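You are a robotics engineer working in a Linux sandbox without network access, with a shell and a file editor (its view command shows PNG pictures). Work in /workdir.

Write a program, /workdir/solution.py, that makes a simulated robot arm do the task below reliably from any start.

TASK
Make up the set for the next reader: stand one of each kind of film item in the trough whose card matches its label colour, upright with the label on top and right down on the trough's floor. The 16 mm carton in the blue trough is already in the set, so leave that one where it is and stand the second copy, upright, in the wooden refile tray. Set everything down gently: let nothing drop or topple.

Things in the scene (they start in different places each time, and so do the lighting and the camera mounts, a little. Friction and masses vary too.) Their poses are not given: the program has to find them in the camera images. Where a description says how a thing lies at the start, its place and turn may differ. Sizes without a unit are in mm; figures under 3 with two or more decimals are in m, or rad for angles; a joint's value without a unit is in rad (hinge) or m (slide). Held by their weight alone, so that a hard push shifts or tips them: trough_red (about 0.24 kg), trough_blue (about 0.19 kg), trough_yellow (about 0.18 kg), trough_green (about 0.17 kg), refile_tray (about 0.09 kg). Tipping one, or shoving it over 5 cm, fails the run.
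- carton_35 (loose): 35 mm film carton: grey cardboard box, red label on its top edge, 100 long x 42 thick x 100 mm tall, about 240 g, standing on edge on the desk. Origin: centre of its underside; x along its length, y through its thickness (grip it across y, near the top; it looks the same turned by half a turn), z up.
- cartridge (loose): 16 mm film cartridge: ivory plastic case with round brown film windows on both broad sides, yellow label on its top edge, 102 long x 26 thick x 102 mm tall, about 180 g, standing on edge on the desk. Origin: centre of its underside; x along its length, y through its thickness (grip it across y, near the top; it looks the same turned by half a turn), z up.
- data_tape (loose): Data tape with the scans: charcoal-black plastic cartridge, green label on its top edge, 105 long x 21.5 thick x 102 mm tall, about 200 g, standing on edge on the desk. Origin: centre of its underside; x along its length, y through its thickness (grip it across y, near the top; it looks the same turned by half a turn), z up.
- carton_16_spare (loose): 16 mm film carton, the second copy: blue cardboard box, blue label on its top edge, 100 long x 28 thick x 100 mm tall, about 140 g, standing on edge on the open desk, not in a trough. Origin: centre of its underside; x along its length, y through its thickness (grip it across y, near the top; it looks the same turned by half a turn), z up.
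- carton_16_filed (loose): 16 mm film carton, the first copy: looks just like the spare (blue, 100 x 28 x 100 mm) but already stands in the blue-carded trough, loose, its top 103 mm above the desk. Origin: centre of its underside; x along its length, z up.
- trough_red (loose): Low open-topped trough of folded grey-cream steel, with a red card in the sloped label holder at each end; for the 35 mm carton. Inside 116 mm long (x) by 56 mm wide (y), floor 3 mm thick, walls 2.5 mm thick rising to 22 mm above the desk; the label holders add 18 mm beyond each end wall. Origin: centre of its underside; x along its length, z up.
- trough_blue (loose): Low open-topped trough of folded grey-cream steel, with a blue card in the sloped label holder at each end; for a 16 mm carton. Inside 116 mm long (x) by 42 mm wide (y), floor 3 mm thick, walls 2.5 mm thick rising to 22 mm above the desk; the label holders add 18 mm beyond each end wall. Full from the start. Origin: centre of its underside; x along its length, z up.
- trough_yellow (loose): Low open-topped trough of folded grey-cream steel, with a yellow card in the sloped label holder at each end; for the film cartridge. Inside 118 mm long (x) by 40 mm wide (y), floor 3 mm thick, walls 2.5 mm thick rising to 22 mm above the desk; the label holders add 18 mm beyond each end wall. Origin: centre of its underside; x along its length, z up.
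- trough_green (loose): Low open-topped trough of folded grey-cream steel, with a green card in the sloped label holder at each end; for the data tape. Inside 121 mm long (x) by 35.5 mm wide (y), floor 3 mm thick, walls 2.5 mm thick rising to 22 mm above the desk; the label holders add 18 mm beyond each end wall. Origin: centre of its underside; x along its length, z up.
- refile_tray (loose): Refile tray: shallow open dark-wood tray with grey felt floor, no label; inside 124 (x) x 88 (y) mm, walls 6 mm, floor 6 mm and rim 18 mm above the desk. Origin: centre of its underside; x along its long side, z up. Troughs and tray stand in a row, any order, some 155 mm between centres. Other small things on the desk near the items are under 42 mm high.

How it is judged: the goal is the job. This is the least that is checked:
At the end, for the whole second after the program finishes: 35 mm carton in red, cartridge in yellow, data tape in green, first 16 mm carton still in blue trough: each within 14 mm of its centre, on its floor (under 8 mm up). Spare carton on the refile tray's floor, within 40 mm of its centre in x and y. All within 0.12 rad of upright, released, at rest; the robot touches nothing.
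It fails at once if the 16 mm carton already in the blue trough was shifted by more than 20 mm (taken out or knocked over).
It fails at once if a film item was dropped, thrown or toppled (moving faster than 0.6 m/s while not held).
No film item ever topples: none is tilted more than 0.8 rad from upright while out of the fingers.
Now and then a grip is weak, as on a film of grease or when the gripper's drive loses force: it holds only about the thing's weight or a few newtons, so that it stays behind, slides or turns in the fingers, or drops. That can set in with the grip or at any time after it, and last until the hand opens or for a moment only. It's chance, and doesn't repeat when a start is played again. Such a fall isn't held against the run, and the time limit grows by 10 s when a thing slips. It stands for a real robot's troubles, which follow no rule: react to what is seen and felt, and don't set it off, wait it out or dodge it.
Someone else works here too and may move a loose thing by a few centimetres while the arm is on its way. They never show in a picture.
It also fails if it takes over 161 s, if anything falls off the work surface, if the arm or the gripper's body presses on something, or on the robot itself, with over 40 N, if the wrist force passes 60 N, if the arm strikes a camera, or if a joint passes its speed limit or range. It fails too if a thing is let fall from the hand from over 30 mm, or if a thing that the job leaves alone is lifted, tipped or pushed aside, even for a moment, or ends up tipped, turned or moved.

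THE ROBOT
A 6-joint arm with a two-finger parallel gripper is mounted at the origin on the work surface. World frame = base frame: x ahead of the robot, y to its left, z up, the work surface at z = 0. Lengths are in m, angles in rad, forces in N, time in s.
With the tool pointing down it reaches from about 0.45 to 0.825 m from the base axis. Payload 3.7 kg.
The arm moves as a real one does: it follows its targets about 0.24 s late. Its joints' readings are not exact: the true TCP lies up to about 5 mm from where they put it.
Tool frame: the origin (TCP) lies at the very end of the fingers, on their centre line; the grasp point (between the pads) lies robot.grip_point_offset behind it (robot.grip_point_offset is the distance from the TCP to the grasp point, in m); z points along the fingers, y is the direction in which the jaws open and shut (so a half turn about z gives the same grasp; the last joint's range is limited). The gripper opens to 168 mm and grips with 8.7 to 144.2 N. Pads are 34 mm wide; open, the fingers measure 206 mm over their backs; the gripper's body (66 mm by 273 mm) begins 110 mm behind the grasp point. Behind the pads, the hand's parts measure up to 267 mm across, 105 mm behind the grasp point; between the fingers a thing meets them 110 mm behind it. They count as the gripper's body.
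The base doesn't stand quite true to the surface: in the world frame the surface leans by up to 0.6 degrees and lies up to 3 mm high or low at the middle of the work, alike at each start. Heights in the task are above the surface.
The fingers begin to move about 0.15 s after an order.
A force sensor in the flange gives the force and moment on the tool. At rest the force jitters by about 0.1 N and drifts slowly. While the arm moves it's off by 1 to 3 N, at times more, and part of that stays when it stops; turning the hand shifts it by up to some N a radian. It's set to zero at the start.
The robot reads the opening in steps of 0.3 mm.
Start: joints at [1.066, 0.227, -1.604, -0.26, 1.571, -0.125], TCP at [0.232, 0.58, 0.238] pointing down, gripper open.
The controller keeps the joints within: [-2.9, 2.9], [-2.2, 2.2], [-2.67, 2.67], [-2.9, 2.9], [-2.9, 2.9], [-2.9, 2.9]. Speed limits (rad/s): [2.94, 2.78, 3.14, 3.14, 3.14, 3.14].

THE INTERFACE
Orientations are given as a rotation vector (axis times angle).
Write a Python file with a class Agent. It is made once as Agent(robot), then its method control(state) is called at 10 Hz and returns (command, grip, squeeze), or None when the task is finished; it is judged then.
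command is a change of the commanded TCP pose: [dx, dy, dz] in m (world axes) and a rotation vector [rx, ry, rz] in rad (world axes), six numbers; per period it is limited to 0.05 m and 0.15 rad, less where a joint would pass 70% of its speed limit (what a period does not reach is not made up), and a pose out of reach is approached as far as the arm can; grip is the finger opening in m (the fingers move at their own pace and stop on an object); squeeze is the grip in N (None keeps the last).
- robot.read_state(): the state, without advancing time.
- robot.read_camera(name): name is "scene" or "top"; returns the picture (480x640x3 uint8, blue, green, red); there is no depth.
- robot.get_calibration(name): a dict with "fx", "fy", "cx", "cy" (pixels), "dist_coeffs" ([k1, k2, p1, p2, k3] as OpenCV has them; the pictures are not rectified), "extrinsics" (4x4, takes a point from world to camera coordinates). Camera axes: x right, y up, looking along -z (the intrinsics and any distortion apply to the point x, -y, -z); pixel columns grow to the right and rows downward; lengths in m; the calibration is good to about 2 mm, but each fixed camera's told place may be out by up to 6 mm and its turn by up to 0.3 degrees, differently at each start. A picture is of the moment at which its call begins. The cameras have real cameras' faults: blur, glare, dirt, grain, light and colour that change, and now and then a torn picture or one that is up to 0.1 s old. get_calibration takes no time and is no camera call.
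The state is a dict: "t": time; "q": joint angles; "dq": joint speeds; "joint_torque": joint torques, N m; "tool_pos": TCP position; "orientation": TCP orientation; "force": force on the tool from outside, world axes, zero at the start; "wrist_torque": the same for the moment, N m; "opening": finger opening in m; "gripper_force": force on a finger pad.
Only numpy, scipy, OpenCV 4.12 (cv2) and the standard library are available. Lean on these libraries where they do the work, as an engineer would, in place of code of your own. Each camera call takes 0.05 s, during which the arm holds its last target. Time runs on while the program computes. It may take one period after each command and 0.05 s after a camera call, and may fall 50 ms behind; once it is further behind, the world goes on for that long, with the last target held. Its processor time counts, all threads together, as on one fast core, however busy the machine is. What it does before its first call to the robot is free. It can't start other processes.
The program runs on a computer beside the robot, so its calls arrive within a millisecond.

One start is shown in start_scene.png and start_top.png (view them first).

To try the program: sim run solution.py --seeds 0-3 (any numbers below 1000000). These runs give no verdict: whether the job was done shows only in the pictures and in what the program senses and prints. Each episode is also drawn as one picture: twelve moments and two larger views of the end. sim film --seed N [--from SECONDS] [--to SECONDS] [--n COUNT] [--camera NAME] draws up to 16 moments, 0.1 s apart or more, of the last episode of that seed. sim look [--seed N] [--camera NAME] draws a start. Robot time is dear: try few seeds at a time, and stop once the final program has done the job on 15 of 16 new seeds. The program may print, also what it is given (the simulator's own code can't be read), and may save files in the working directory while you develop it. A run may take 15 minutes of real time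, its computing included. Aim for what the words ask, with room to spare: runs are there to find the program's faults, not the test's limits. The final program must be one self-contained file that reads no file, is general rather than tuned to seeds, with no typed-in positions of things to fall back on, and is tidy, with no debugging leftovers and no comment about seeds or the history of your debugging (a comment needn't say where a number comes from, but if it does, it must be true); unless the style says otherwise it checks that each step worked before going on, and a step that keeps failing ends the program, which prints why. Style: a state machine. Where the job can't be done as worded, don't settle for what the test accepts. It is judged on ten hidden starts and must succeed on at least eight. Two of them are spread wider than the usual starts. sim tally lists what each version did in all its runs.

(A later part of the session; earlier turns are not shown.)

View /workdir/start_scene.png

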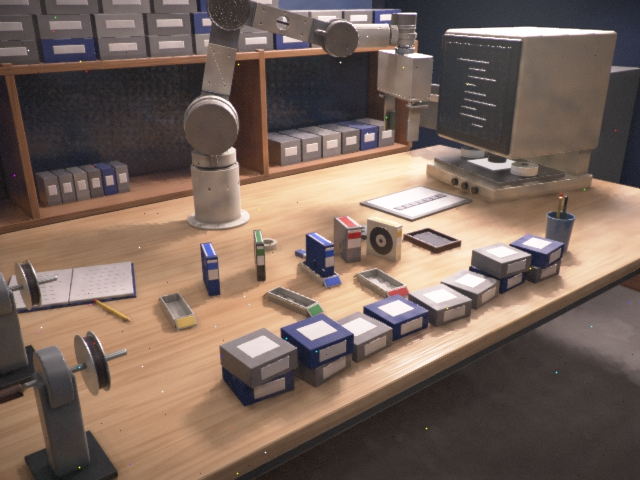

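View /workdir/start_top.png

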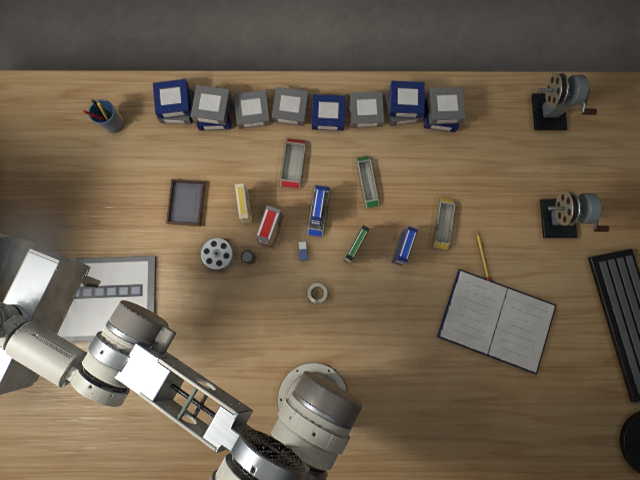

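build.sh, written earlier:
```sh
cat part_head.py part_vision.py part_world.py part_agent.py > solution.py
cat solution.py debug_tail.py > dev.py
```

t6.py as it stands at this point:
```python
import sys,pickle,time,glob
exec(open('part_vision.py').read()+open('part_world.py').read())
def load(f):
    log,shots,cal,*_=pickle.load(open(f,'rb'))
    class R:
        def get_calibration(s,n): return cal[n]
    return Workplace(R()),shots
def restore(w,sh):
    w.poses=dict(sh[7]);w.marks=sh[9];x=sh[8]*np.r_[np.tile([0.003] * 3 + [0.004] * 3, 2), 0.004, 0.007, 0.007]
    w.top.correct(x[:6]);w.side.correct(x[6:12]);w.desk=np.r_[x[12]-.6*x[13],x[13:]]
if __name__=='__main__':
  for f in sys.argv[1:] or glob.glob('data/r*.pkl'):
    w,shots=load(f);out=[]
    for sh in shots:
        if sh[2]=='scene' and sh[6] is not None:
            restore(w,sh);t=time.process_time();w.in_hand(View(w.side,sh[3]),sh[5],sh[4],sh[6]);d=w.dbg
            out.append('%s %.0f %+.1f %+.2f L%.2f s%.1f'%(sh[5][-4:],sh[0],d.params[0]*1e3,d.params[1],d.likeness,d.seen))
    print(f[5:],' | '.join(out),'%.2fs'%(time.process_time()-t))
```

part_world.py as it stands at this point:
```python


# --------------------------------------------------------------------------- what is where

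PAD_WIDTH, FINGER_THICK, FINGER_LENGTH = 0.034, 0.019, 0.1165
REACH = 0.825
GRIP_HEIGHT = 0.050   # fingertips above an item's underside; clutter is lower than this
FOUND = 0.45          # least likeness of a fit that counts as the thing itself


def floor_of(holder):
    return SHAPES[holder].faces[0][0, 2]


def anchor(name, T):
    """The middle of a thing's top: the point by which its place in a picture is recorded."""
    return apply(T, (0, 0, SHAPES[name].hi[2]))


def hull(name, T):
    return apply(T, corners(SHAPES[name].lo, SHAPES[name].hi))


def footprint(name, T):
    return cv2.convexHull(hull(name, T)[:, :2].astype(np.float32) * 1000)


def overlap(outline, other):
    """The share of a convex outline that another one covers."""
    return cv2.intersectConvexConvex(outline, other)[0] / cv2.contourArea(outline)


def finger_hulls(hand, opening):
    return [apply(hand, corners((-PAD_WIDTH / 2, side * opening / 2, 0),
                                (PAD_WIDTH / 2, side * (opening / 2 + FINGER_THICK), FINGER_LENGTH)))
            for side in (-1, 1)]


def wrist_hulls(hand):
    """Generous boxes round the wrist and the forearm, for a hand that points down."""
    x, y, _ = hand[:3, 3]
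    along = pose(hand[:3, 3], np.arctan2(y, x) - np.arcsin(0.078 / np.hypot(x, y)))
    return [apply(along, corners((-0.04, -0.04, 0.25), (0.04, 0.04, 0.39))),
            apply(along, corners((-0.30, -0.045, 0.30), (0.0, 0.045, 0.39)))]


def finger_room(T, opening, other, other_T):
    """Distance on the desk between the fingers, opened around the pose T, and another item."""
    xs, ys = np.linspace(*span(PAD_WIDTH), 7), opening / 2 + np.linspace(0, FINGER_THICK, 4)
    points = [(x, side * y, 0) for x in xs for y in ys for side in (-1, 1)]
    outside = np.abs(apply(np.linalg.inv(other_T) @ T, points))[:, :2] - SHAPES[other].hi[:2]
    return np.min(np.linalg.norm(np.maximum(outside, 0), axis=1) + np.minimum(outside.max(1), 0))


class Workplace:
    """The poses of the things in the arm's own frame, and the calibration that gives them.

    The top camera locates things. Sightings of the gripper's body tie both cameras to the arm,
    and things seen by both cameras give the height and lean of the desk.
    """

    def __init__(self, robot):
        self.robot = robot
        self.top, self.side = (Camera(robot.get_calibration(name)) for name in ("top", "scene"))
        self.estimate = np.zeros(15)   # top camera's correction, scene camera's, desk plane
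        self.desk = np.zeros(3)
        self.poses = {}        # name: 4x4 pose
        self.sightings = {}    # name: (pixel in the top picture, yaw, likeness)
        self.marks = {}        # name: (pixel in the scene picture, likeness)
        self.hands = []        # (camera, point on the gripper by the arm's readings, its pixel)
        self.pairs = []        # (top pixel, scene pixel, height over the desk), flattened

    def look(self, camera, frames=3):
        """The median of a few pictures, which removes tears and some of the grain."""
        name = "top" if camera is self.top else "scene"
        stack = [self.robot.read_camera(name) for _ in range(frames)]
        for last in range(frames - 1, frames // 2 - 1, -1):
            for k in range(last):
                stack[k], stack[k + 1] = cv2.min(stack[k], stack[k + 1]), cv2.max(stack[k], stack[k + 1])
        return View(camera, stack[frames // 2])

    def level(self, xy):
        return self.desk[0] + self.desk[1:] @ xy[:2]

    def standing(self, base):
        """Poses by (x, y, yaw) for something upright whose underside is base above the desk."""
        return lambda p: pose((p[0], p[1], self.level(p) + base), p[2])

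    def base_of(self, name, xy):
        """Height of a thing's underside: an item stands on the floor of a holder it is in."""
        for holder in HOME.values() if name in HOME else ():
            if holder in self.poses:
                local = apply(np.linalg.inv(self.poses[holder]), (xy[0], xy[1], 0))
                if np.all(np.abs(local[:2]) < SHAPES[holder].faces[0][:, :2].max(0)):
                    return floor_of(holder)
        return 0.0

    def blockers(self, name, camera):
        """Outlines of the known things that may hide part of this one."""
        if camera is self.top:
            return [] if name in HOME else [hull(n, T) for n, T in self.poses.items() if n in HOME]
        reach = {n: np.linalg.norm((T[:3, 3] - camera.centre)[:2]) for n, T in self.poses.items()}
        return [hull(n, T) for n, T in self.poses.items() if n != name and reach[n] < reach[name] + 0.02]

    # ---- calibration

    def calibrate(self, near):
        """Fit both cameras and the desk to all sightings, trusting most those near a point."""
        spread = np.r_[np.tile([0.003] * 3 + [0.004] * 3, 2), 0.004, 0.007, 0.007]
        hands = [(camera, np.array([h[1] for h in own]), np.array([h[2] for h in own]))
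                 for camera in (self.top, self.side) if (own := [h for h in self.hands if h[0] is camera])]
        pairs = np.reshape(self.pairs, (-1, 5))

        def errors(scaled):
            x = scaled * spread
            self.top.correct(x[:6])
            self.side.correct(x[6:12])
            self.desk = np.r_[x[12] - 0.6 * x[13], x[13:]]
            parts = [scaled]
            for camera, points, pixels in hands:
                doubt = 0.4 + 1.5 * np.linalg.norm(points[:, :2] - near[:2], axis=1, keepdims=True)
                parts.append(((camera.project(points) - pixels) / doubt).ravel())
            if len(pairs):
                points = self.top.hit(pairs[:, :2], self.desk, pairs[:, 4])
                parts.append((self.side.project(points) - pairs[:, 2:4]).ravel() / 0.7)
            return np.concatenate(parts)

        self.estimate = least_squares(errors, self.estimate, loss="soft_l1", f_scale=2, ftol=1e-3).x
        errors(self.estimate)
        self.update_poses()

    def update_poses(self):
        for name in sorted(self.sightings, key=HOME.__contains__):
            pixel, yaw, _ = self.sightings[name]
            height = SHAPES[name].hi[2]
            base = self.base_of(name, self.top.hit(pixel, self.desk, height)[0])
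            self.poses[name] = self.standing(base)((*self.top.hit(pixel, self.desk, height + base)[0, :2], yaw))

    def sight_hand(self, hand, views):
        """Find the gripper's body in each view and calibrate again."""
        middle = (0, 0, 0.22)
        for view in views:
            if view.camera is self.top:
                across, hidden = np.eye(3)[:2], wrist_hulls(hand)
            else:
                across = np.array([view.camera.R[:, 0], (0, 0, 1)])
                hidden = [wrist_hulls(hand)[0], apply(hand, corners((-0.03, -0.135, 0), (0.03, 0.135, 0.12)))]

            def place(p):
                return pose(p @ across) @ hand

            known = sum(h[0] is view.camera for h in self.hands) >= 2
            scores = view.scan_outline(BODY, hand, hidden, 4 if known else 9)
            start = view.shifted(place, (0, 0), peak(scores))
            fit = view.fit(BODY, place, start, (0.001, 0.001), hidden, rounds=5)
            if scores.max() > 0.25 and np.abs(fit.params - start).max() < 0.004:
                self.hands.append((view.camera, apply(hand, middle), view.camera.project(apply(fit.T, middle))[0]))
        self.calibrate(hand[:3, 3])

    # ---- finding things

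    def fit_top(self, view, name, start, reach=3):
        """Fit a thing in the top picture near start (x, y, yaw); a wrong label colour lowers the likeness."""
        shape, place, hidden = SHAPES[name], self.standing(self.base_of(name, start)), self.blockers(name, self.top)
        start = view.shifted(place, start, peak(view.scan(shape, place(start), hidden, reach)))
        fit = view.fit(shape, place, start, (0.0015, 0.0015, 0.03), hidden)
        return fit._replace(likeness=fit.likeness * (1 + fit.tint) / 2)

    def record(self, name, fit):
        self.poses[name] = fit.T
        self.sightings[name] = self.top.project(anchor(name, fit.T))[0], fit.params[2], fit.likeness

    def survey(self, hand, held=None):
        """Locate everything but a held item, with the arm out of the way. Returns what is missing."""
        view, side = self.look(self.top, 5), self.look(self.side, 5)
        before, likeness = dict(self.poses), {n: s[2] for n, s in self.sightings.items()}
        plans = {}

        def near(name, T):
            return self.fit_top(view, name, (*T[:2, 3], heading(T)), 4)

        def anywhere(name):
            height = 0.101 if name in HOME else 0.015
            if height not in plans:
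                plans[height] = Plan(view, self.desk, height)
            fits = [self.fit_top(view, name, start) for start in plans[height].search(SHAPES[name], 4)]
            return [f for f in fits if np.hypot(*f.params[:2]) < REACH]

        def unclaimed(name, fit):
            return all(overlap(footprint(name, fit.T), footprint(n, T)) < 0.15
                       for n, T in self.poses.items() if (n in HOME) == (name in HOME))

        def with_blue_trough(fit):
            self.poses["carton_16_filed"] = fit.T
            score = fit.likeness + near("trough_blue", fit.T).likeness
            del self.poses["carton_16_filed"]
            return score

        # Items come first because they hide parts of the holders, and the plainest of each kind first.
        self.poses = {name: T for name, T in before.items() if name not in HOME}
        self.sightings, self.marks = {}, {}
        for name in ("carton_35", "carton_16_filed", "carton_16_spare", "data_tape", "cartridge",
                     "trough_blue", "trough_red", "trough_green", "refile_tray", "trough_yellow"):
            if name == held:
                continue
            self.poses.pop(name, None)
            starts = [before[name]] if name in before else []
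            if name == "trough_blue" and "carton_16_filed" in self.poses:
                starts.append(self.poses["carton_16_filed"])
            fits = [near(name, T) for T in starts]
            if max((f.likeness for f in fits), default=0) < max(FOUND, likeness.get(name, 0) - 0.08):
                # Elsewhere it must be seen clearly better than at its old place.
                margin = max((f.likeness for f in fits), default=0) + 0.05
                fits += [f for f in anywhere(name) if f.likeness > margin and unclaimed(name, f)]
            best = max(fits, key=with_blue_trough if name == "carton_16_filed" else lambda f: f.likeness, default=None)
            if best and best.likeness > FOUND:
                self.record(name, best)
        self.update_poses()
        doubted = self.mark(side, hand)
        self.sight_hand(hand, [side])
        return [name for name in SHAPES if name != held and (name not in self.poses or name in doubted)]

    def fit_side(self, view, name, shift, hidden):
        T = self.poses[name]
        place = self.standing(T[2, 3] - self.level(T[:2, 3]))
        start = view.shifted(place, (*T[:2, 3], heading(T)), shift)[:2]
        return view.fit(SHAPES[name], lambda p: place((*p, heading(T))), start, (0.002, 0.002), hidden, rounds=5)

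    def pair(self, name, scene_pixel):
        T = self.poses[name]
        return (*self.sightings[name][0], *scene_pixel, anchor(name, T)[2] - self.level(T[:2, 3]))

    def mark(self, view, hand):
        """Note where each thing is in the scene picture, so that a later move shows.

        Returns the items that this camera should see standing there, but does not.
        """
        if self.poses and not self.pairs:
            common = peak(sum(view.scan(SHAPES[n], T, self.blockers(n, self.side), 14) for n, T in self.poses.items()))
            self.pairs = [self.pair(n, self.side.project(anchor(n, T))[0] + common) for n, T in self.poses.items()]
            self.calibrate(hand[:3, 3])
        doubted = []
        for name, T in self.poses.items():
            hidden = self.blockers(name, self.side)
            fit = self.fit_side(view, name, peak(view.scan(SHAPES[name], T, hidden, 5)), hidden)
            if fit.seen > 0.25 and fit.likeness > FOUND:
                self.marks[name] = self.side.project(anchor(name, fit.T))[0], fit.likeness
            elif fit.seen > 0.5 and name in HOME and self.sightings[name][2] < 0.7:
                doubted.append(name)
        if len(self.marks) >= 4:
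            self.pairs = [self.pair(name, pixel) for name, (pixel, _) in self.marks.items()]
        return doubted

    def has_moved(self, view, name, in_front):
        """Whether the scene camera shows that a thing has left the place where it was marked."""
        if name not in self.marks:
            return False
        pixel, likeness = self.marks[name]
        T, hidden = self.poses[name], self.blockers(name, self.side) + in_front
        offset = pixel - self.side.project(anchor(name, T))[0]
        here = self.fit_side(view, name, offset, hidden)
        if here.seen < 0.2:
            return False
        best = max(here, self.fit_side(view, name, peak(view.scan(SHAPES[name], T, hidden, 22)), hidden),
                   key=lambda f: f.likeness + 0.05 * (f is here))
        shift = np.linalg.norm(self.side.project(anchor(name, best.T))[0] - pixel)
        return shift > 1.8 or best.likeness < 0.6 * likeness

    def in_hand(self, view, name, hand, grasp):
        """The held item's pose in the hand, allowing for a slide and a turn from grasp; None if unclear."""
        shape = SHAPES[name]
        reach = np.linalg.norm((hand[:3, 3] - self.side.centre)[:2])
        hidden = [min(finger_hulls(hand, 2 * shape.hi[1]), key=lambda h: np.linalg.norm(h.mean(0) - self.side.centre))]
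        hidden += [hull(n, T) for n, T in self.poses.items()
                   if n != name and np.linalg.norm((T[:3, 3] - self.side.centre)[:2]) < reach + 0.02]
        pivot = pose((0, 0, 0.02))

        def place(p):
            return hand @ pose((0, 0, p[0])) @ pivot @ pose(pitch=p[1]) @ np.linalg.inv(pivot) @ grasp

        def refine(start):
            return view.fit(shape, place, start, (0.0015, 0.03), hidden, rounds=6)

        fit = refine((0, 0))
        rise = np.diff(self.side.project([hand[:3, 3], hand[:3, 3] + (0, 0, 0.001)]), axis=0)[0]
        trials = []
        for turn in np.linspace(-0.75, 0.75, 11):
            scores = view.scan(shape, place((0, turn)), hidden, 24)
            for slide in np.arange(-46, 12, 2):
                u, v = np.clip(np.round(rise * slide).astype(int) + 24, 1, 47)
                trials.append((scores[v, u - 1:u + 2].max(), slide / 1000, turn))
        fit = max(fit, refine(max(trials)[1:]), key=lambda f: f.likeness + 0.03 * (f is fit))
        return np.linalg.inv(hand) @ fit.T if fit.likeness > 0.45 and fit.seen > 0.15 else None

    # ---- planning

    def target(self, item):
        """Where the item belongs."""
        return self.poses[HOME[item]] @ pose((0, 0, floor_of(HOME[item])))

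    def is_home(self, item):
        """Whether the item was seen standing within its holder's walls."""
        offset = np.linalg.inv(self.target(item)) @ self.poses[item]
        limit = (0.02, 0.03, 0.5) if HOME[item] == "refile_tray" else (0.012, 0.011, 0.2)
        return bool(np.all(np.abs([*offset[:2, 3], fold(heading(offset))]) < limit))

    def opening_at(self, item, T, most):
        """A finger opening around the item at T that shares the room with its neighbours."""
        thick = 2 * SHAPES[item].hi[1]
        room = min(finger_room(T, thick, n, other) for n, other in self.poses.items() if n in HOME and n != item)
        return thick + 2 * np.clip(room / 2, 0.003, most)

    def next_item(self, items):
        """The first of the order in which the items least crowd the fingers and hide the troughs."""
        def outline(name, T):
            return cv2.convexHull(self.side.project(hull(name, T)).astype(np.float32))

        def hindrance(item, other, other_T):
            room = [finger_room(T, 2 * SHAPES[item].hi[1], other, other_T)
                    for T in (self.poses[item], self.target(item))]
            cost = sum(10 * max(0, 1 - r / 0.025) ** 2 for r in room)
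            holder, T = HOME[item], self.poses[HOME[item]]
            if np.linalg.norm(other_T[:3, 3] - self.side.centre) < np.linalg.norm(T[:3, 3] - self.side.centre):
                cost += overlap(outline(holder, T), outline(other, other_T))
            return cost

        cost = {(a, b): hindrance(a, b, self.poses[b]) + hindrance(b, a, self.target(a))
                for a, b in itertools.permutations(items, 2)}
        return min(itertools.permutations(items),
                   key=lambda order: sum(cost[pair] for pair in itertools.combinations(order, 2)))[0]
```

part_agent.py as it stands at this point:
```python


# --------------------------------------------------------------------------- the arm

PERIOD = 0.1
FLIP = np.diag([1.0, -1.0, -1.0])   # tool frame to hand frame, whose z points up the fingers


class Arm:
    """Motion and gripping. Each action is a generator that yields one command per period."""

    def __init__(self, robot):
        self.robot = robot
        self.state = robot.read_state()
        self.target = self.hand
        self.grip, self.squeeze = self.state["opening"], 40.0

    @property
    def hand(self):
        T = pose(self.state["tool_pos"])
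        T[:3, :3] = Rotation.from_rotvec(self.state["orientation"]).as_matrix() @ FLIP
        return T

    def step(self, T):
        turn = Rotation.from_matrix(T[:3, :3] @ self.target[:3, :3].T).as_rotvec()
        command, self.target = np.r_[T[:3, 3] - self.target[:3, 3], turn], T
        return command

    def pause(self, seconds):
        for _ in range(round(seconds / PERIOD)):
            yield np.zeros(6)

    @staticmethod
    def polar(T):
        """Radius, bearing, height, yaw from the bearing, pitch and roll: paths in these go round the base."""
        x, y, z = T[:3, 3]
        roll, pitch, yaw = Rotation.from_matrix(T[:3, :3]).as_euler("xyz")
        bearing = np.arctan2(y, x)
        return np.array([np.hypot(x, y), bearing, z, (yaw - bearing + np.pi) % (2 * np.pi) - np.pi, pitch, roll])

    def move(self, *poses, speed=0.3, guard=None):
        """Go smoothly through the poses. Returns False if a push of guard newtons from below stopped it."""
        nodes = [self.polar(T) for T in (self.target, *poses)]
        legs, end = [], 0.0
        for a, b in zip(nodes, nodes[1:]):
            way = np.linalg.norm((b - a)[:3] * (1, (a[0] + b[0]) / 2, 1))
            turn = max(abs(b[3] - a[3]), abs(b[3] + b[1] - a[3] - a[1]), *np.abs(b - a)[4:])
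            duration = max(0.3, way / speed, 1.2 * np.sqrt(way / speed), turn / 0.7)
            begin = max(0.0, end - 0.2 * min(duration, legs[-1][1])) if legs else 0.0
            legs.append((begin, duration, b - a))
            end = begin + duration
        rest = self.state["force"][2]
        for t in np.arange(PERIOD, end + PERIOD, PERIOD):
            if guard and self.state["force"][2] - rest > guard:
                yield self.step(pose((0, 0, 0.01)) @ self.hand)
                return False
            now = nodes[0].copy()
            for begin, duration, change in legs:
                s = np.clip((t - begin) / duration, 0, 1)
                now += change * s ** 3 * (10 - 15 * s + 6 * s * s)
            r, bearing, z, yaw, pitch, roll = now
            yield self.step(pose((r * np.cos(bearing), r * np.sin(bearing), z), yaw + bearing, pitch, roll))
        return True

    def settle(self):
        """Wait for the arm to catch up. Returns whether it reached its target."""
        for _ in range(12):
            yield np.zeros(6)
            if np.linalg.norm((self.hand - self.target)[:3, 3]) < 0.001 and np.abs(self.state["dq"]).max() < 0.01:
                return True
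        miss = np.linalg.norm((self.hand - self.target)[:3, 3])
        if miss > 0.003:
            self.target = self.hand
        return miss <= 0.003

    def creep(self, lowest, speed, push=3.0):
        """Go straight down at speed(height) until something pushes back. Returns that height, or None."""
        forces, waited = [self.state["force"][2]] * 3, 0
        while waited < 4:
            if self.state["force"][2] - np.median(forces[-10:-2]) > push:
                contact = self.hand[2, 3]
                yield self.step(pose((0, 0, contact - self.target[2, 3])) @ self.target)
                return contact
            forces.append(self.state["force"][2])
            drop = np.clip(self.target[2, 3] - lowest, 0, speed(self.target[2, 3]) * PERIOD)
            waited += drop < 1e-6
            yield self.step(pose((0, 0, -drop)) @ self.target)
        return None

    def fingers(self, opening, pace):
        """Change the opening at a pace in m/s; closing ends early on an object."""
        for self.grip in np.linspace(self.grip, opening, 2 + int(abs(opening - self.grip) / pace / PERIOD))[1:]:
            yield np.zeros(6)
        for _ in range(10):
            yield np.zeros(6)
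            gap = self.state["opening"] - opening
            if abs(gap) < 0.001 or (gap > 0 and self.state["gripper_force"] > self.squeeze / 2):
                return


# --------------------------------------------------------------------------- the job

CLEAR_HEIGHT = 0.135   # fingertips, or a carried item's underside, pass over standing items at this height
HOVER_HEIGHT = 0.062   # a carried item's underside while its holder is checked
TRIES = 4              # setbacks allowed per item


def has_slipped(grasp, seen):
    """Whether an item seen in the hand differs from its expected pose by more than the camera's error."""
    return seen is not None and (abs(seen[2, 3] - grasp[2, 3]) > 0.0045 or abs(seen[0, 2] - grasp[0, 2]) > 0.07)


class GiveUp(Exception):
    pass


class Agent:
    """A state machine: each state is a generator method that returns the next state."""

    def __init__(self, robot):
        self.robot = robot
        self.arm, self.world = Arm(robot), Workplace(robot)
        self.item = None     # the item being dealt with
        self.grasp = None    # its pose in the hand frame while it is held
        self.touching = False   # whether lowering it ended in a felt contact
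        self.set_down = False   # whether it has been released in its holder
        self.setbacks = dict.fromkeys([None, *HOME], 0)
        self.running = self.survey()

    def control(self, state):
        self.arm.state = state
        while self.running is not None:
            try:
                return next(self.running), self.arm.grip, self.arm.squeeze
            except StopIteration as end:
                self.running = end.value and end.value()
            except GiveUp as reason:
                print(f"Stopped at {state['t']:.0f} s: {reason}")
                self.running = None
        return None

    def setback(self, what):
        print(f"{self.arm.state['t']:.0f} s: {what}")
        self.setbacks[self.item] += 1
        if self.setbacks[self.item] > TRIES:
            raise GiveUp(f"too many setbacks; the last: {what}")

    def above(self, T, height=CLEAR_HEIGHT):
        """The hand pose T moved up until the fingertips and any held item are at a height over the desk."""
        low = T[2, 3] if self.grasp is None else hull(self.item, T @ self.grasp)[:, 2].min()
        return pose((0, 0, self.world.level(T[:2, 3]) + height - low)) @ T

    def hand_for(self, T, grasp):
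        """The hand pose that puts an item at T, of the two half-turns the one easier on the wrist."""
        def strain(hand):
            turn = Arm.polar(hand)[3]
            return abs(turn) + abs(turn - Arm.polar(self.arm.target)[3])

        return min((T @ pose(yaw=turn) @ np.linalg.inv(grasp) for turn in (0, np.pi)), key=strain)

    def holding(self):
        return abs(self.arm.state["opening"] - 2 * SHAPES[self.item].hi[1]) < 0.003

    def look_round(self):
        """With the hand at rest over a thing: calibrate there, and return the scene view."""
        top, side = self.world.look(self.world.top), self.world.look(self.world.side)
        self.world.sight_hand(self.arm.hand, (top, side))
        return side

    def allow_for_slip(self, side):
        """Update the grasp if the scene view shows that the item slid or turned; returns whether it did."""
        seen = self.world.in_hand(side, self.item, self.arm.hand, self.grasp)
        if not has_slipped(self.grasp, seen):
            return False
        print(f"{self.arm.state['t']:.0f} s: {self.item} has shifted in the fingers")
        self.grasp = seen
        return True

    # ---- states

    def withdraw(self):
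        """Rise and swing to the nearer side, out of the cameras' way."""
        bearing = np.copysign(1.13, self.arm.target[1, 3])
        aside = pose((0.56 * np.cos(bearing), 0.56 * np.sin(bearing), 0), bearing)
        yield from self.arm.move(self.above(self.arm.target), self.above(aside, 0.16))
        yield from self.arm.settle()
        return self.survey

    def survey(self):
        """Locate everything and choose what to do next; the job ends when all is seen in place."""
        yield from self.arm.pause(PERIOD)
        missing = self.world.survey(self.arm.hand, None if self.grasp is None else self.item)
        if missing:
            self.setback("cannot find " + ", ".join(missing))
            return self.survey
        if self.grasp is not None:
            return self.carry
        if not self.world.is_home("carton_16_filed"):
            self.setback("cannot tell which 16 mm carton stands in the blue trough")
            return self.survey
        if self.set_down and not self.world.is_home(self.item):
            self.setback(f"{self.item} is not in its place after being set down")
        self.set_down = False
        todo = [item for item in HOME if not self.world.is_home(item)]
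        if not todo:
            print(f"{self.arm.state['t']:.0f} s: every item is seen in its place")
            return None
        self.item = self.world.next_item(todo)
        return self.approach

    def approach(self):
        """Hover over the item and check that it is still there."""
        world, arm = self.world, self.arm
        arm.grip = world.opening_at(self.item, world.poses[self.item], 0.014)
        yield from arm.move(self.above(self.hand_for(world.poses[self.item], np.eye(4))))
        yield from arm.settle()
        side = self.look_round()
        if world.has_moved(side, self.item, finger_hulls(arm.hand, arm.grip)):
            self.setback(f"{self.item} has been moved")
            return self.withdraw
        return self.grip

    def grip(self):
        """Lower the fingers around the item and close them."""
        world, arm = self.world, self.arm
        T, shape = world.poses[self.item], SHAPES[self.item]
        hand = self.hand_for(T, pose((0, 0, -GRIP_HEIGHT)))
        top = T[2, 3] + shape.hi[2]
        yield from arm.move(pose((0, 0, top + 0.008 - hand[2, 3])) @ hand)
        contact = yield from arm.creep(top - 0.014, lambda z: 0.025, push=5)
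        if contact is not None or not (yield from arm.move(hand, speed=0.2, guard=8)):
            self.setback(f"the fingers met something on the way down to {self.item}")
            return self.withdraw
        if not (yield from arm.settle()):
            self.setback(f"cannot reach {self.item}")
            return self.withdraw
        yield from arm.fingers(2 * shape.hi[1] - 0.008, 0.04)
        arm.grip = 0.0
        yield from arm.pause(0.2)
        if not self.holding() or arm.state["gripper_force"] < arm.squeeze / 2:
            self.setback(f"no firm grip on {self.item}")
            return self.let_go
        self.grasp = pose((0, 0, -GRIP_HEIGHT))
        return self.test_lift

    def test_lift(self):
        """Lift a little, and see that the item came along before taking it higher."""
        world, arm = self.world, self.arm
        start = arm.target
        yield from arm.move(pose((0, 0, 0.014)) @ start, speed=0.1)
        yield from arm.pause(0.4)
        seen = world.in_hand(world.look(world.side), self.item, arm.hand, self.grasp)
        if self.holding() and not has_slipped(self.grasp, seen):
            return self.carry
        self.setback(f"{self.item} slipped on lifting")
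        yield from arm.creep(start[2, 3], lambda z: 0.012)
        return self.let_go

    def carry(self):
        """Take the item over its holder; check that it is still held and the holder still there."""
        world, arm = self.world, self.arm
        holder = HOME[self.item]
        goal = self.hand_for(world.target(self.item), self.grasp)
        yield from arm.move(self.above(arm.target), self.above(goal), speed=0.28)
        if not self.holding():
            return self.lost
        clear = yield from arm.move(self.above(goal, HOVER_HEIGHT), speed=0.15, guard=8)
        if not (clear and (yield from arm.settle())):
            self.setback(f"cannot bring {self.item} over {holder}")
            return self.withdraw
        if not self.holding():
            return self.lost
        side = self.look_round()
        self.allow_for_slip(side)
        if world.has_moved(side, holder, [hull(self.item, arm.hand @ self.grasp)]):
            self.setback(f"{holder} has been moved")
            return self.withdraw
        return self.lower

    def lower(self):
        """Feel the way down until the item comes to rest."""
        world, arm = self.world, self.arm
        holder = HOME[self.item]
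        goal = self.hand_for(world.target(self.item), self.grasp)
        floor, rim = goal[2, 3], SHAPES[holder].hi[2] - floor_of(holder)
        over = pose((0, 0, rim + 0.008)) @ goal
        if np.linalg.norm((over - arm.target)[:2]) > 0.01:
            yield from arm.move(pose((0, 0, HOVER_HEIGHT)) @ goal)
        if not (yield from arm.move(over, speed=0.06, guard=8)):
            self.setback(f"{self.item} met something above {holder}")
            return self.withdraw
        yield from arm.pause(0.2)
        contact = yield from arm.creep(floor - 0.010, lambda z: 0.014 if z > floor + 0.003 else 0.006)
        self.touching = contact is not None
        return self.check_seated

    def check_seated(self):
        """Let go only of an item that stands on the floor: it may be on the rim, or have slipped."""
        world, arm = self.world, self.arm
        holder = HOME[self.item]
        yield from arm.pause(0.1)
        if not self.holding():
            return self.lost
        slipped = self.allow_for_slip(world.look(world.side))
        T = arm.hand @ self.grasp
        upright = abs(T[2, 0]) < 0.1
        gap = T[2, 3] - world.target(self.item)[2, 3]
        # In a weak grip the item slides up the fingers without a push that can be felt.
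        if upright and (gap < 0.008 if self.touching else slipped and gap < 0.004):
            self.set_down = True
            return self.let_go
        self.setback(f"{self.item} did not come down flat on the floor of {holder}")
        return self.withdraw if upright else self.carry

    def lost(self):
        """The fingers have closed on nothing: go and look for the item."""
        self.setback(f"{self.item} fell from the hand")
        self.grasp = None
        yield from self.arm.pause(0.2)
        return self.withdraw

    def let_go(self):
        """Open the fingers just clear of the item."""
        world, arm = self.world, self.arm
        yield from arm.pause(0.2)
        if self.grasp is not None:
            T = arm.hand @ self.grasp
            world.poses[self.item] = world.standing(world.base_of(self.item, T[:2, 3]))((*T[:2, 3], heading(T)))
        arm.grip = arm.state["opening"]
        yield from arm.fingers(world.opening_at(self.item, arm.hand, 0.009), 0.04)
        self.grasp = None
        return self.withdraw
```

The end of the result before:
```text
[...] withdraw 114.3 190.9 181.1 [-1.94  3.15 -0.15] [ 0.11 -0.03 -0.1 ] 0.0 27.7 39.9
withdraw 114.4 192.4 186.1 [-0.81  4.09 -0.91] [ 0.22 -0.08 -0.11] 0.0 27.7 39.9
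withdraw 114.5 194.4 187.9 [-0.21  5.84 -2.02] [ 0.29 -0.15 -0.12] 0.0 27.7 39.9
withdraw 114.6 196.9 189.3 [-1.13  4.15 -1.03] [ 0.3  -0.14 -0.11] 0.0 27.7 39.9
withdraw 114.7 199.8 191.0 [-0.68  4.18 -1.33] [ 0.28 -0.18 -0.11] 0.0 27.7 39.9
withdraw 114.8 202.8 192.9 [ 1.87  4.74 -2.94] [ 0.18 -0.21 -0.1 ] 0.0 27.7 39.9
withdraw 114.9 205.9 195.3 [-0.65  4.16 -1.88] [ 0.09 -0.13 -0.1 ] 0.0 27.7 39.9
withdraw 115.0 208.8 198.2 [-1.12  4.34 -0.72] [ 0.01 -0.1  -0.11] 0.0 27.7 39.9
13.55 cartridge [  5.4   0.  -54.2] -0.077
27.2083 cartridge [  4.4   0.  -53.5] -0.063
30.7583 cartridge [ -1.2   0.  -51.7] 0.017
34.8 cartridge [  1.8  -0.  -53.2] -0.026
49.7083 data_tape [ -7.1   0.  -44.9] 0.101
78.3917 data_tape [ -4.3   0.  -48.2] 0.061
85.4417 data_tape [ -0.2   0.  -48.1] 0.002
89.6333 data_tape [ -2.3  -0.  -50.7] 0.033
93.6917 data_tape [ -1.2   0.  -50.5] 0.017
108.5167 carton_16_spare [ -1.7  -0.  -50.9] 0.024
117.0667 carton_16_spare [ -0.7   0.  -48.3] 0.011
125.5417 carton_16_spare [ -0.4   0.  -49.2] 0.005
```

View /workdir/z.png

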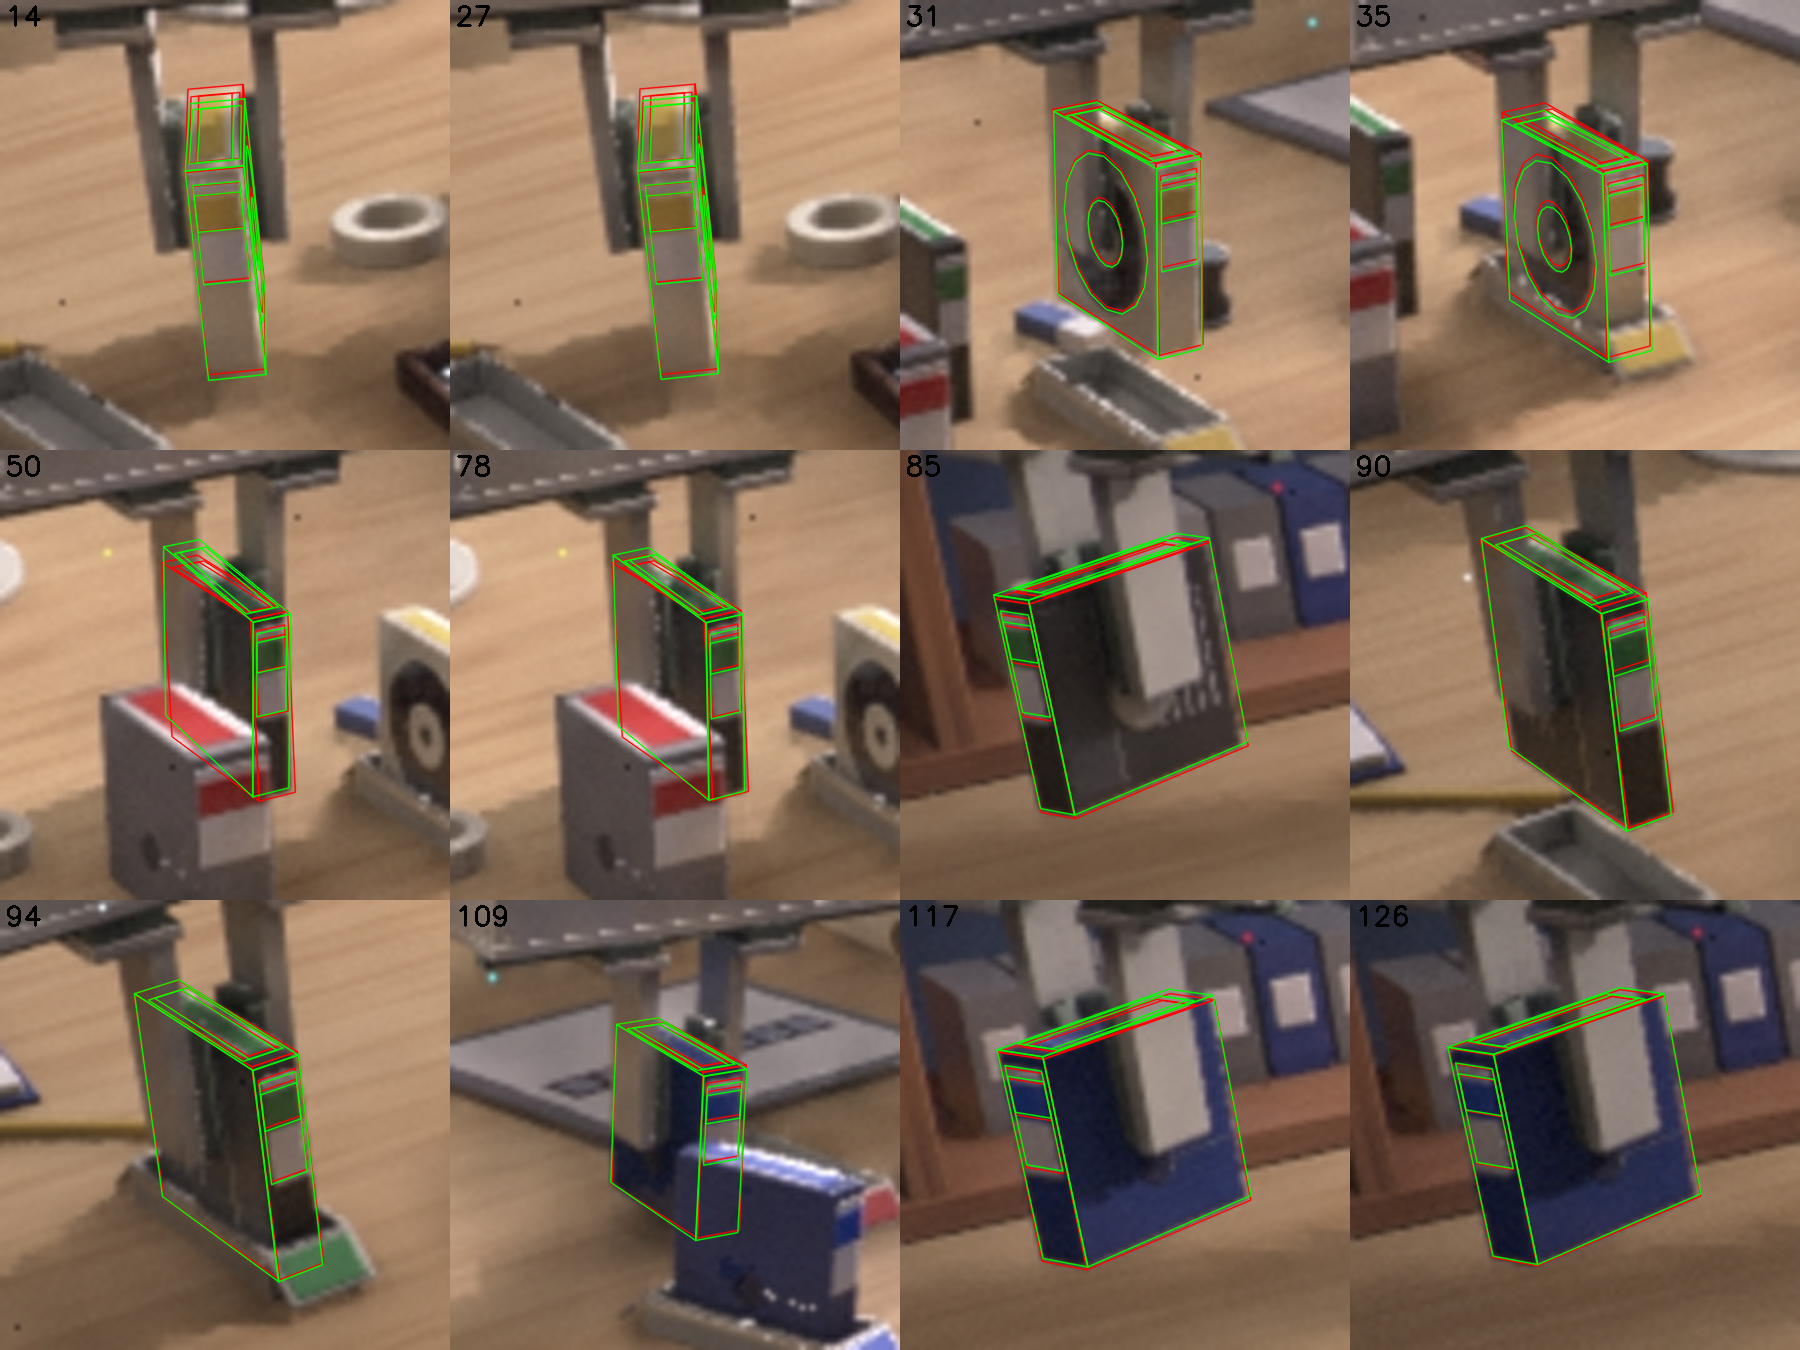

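```bash
cd /workdir; python3 - <<'E'
import pickle,numpy as np
log=pickle.load(open('data/r188564.pkl','rb'))[0]
P=np.array([l[2] for l in log]);print('max step',np.abs(np.diff(P,axis=0)).max(0),[ (l[2]-l[4]['tool_pos']).round(4) for l in log if 16.25<l[4]['t']<16.35])
s=open('part_world.py').read()
a=s.index("        pivot = pose(");b=s.index("    # ---- planning")
s=s[:a]+'''        pivot = pose((0, 0, 0.02))

        def held(slide, turn=0.0):
            return pose((0, 0, slide)) @ pivot @ pose(pitch=turn) @ np.linalg.inv(pivot) @ grasp

        def place(p):
            """p[0] is a sideways shift that only takes up calibration error."""
            return pose(p[0] * self.side.R[:, 0]) @ hand @ held(*p[1:])

        def refine(*start):
            return view.fit(shape, place, (0, *start), (0.0015, 0.0015, 0.03)[:len(start) + 1], hidden, rounds=5)

        def best_slide(turn):
            scores = view.scan(shape, hand @ held(0, turn), hidden, 24)
            slides = np.arange(-0.046, 0.025, 0.002)
            shifts = self.side.project(apply(hand, np.outer(slides, (0, 0, 1)))) - self.side.project(hand[:3, 3])
            cells = np.clip(np.round(shifts).astype(int) + 24, 1, 47)
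            return max((scores[v, u - 1:u + 2].max(), slide, turn) for (u, v), slide in zip(cells, slides))

        # A slide, and still more a turn, is believed only if it explains the picture clearly better.
        turned = max(best_slide(turn) for turn in np.linspace(-0.6, 0.6, 9))[1:]
        fits = ((refine(0), 0.08), (refine(best_slide(0)[1]), 0.06), (refine(*turned), 0.0))
        fit = max(fits, key=lambda f: f[0].likeness + f[1])[0]
        return held(*fit.params[1:]) if fit.likeness > FOUND and fit.seen > 0.15 else None

'''+s[b:]
open('part_world.py','w').write(s)

s=open('part_agent.py').read()
s=s.replace('''        turn = Rotation.from_matrix(T[:3, :3] @ self.target[:3, :3].T).as_rotvec()
        command, self.target = np.r_[T[:3, 3] - self.target[:3, 3], turn], T
        return command''','''        """The command that takes the target toward T, kept within one period's limits."""
        shift = T[:3, 3] - self.target[:3, 3]
        turn = Rotation.from_matrix(T[:3, :3] @ self.target[:3, :3].T).as_rotvec()
        share = 1 / max(1, np.linalg.norm(shift) / 0.049, np.linalg.norm(turn) / 0.145)
        reached = pose(self.target[:3, 3] + share * shift)
        reached[:3, :3] = Rotation.from_rotvec(share * turn).as_matrix() @ self.target[:3, :3]
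        self.target = reached
        return share * np.r_[shift, turn]''')
s=s.replace('''speed=0.3, guard=None):
        """Go smoothly through the poses. Returns False if a push of guard newtons from below stopped it."""''','''speed=0.26, guard=np.inf, stop=lambda: False):
        """Go smoothly through the poses at a mean speed.

        Returns False if ended early, by stop() or by a push of guard newtons from below.
        """''')
s=s.replace('''            if guard and self.state["force"][2] - rest > guard:''','''            if stop():
                return False
            if self.state["force"][2] - rest > guard:''')
s=s.replace("1.2 * np.sqrt(way / speed)","1.15 * np.sqrt(way / speed)")
s=s.replace('''        if not self.holding() or arm.state["gripper_force"] < arm.squeeze / 2:''','''        if not (self.holding() and arm.firm):''')
s=s.replace('''    def step(self, T):''','''    @property
    def firm(self):
        return self.state["gripper_force"] > self.squeeze / 3

    def step(self, T):''')
s=s.replace('''(gap > 0 and self.state["gripper_force"] > self.squeeze / 2)''','(gap > 0 and self.firm)')
s=s.replace("        self.grasp = pose((0, 0, -GRIP_HEIGHT))\n","        self.grasp, self.origin = pose((0, 0, -GRIP_HEIGHT)), arm.target\n")
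s=s.replace("        self.touching = False ","        self.origin = None   # the hand's pose when it gripped the item\n        self.touching = False ")
s=s.replace('''        start = arm.target
        yield from arm.move(pose((0, 0, 0.014)) @ start, speed=0.1)''','''        yield from arm.move(pose((0, 0, 0.014)) @ self.origin, speed=0.1)''')
s=s.replace('''        if self.holding() and not has_slipped(self.grasp, seen):
            return self.carry
        self.setback(f"{self.item} slipped on lifting")
        yield from arm.creep(start[2, 3], lambda z: 0.012)
        return self.let_go
''','''        yield from arm.pause(PERIOD)
        if self.holding() and arm.firm and not has_slipped(self.grasp, seen):
            return self.carry
        return self.put_back

    def put_back(self):
        """Stand a poorly held item back where it was, to be gripped afresh."""
        arm = self.arm
        self.setback(f"the grip on {self.item} was weak on lifting")
        if arm.target[2, 3] > self.origin[2, 3] + 0.02:
            yield from arm.move(pose((0, 0, 0.062)) @ self.origin, speed=0.15)
            if not self.holding():
                return self.lost
            yield from arm.move(pose((0, 0, 0.014)) @ self.origin, speed=0.04, guard=4)
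        yield from arm.creep(self.origin[2, 3], lambda z: 0.012)
        return self.let_go
''')
s=s.replace('''        yield from arm.move(self.above(arm.target), self.above(goal), speed=0.28)
''','''

        def weak_over_origin():
            return not arm.firm and np.linalg.norm((arm.target - self.origin)[:2, 3]) < 0.003

        if not (yield from arm.move(self.above(arm.target), self.above(goal), stop=weak_over_origin)):
            return self.put_back
''').replace("self.grasp)\n\n\n        def weak","self.grasp)\n\n        def weak")
open('part_agent.py','w').write(s)
s=open('inject_tail.py').read()
s+='''    def control(s,st):
        if s.item=='carton_16_spare' and s.running.__name__=='carry' and 'weak' not in s.done and st['tool_pos'][2]>.08:
            s.done.add('weak'); st=dict(st,gripper_force=3.)
        return super().control(st)
'''
open('inject_tail.py','w').write(s)
s=open('t6.py').read()
s=s[:s.index("            restore(w,sh);t=")]+'''            restore(w,sh);t=time.process_time();g=w.in_hand(View(w.side,sh[3]),sh[5],sh[4],sh[6])
            out.append('%s %.0f %s'%(sh[5][-4:],sh[0],'None' if g is None else '%+.1f %+.2f'%((g-sh[6])[2,3]*1e3,g[0,2])))
    if out: print(f[5:],' | '.join(out),'%.2fs'%(time.process_time()-t))
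'''
open('t6.py','w').write(s)
E
OMP_NUM_THREADS=1 python3 t6.py; sh build.sh; cat dev.py inject_tail.py > inj.py; sim run inj.py --seeds 11 | cut -c1-230
```

```text
max step [0.04554042 0.04493011 0.0277402 ] [array([ 0.0026, -0.0041, -0.0002])]
r159378.pkl idge 13 +0.7 +0.00 | idge 16 +0.6 +0.00 | n_35 33 -0.4 +0.00 | n_35 35 -2.1 +0.00 | tape 54 -3.6 +0.00 | tape 57 -3.6 +0.00 | pare 75 +3.7 +0.00 | pare 78 +3.3 +0.00 0.10s
r69997.pkl n_35 21 +0.2 +0.00 | n_35 24 -1.0 +0.00 | idge 41 -0.5 +0.00 | idge 43 -0.4 +0.00 | tape 61 -0.3 +0.00 | tape 64 -1.3 +0.00 | pare 81 +0.4 +0.00 | pare 84 -0.8 +0.00 0.08s
r151721.pkl pare 12 -0.5 +0.00 | pare 14 -0.6 +0.00 | n_35 40 +0.2 +0.00 | n_35 44 -0.9 +0.00 | idge 62 +0.4 +0.00 | idge 65 -0.7 +0.00 | tape 84 +0.6 +0.00 | tape 86 +0.3 +0.00 0.11s
r51935.pkl n_35 14 -0.8 +0.00 | n_35 16 -1.8 +0.00 | idge 33 -0.3 +0.00 | idge 36 -1.0 +0.00 | tape 54 +0.8 +0.00 | tape 57 -0.7 +0.00 | pare 75 +0.5 +0.00 | pare 78 -0.4 +0.00 0.08s
r001.pkl n_35 11 -0.9 +0.00 | n_35 15 -2.8 +0.00 | idge 33 +0.9 +0.00 | idge 35 -0.1 +0.00 | tape 55 -0.2 +0.00 | tape 57 -1.6 +0.00 | pare 75 +0.0 +0.00 | pare 78 -1.1 +0.00 0.08s
r13308.pkl idge 14 -0.7 +0.00 | idge 27 -0.7 +0.00 | idge 31 -1.3 +0.00 | idge 35 -2.0 +0.00 | tape 50 -0.4 +0.00 | tape 78 -0.9 +0.00 | tape 85 +1.3 +0.00 | tape 90 -1.2 +0.00 | tape 94 -1.0 +0.00 | pare 109 -1.7 +0.00 | pare 117 +1.1 +0.00 | pare 126 +0.1 +0.00 | pare 134 +0.1 +0.00 | pare 143 +0.2 +0.00 0.10s
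r125748.pkl idge 12 +0.5 +0.00 | idge 15 -0.3 +0.00 | tape 32 -0.6 +0.00 | tape 34 -0.0 +0.00 | pare 53 +1.3 +0.00 | pare 55 -0.7 +0.00 | n_35 73 -0.9 +0.00 | n_35 76 -0.8 +0.00 0.10s
r290920.pkl n_35 12 -0.9 +0.00 | n_35 14 -1.7 +0.00 | idge 33 +0.3 +0.00 | idge 35 -0.8 +0.00 | tape 55 +1.4 +0.00 | tape 58 +0.2 +0.00 | pare 77 +0.1 +0.00 | pare 80 +0.5 +0.00 0.08s
r188564.pkl n_35 12 -0.4 +0.00 | n_35 20 -0.0 +0.00 | n_35 29 -1.1 +0.00 | n_35 37 -1.0 +0.00 | n_35 46 -1.1 +0.00 0.11s
r342067.pkl n_35 12 -0.2 +0.00 | n_35 16 -0.8 +0.00 | tape 33 -1.6 +0.00 | tape 36 -0.7 +0.00 | idge 55 -0.6 +0.00 | idge 59 -1.2 +0.00 | pare 77 +0.6 +0.00 | pare 80 -1.9 +0.00 0.08s
r257393.pkl idge 12 +0.4 +0.00 | idge 15 -0.7 +0.00 | pare 33 +0.4 +0.00 | pare 35 -1.4 +0.00 | tape 52 +1.4 +0.00 | tape 54 +0.8 +0.00 | n_35 73 +1.3 +0.00 | n_35 76 +0.3 +0.00 0.09s
seed 11: ran (144.47 s, 7.27 s of it while the program computed)
  peaks (forces smoothed over 0.04 s; joint_speed as a share of its limit): {'wrist_N': 16.77, 'joint_speed': 0.52}
  printed:
    id 188564
      18.9 carton_35 contact +19.7 mm
    19 s: carton_35 did not come down flat on the floor of trough_red
      31.0 carton_35 contact +1.1 mm
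    51 s: cartridge has shifted in the fingers
      55.2 cartridge contact -1.0 mm
    70 s: the grip on data_tape was weak on lifting
      94.2 data_tape contact -0.9 mm
    112 s: the grip on carton_16_spare was weak on lifting
      136.8 carton_16_spare contact -0.7 mm
    142 s: every item is seen in its place
      dips [('test_lift', 43.8, 0), ('test_lift', 43.9, 0), ('test_lift', 44.0, 0), ('test_lift', 44.1, 0), ('test_lift', 44.2, 0), ('test_lift', 44.3, 0), ('test_lift', 44.4, 0), ('test_lift', 44.5, 0), ('test_lift', 44.6, 0), ('
       carton_35 [-1.  1.] 0.006;   cartridge [5.5 2.8] 0.010;   data_tape [0.7 0.2] 0.008;   carton_16_spare [1.5 0.2] 0.016;   carton_16_filed [-3.6  0.8] 0.034;
seed 11 drawn, picture: /workdir/pics/film_15_11.png
1 run
```

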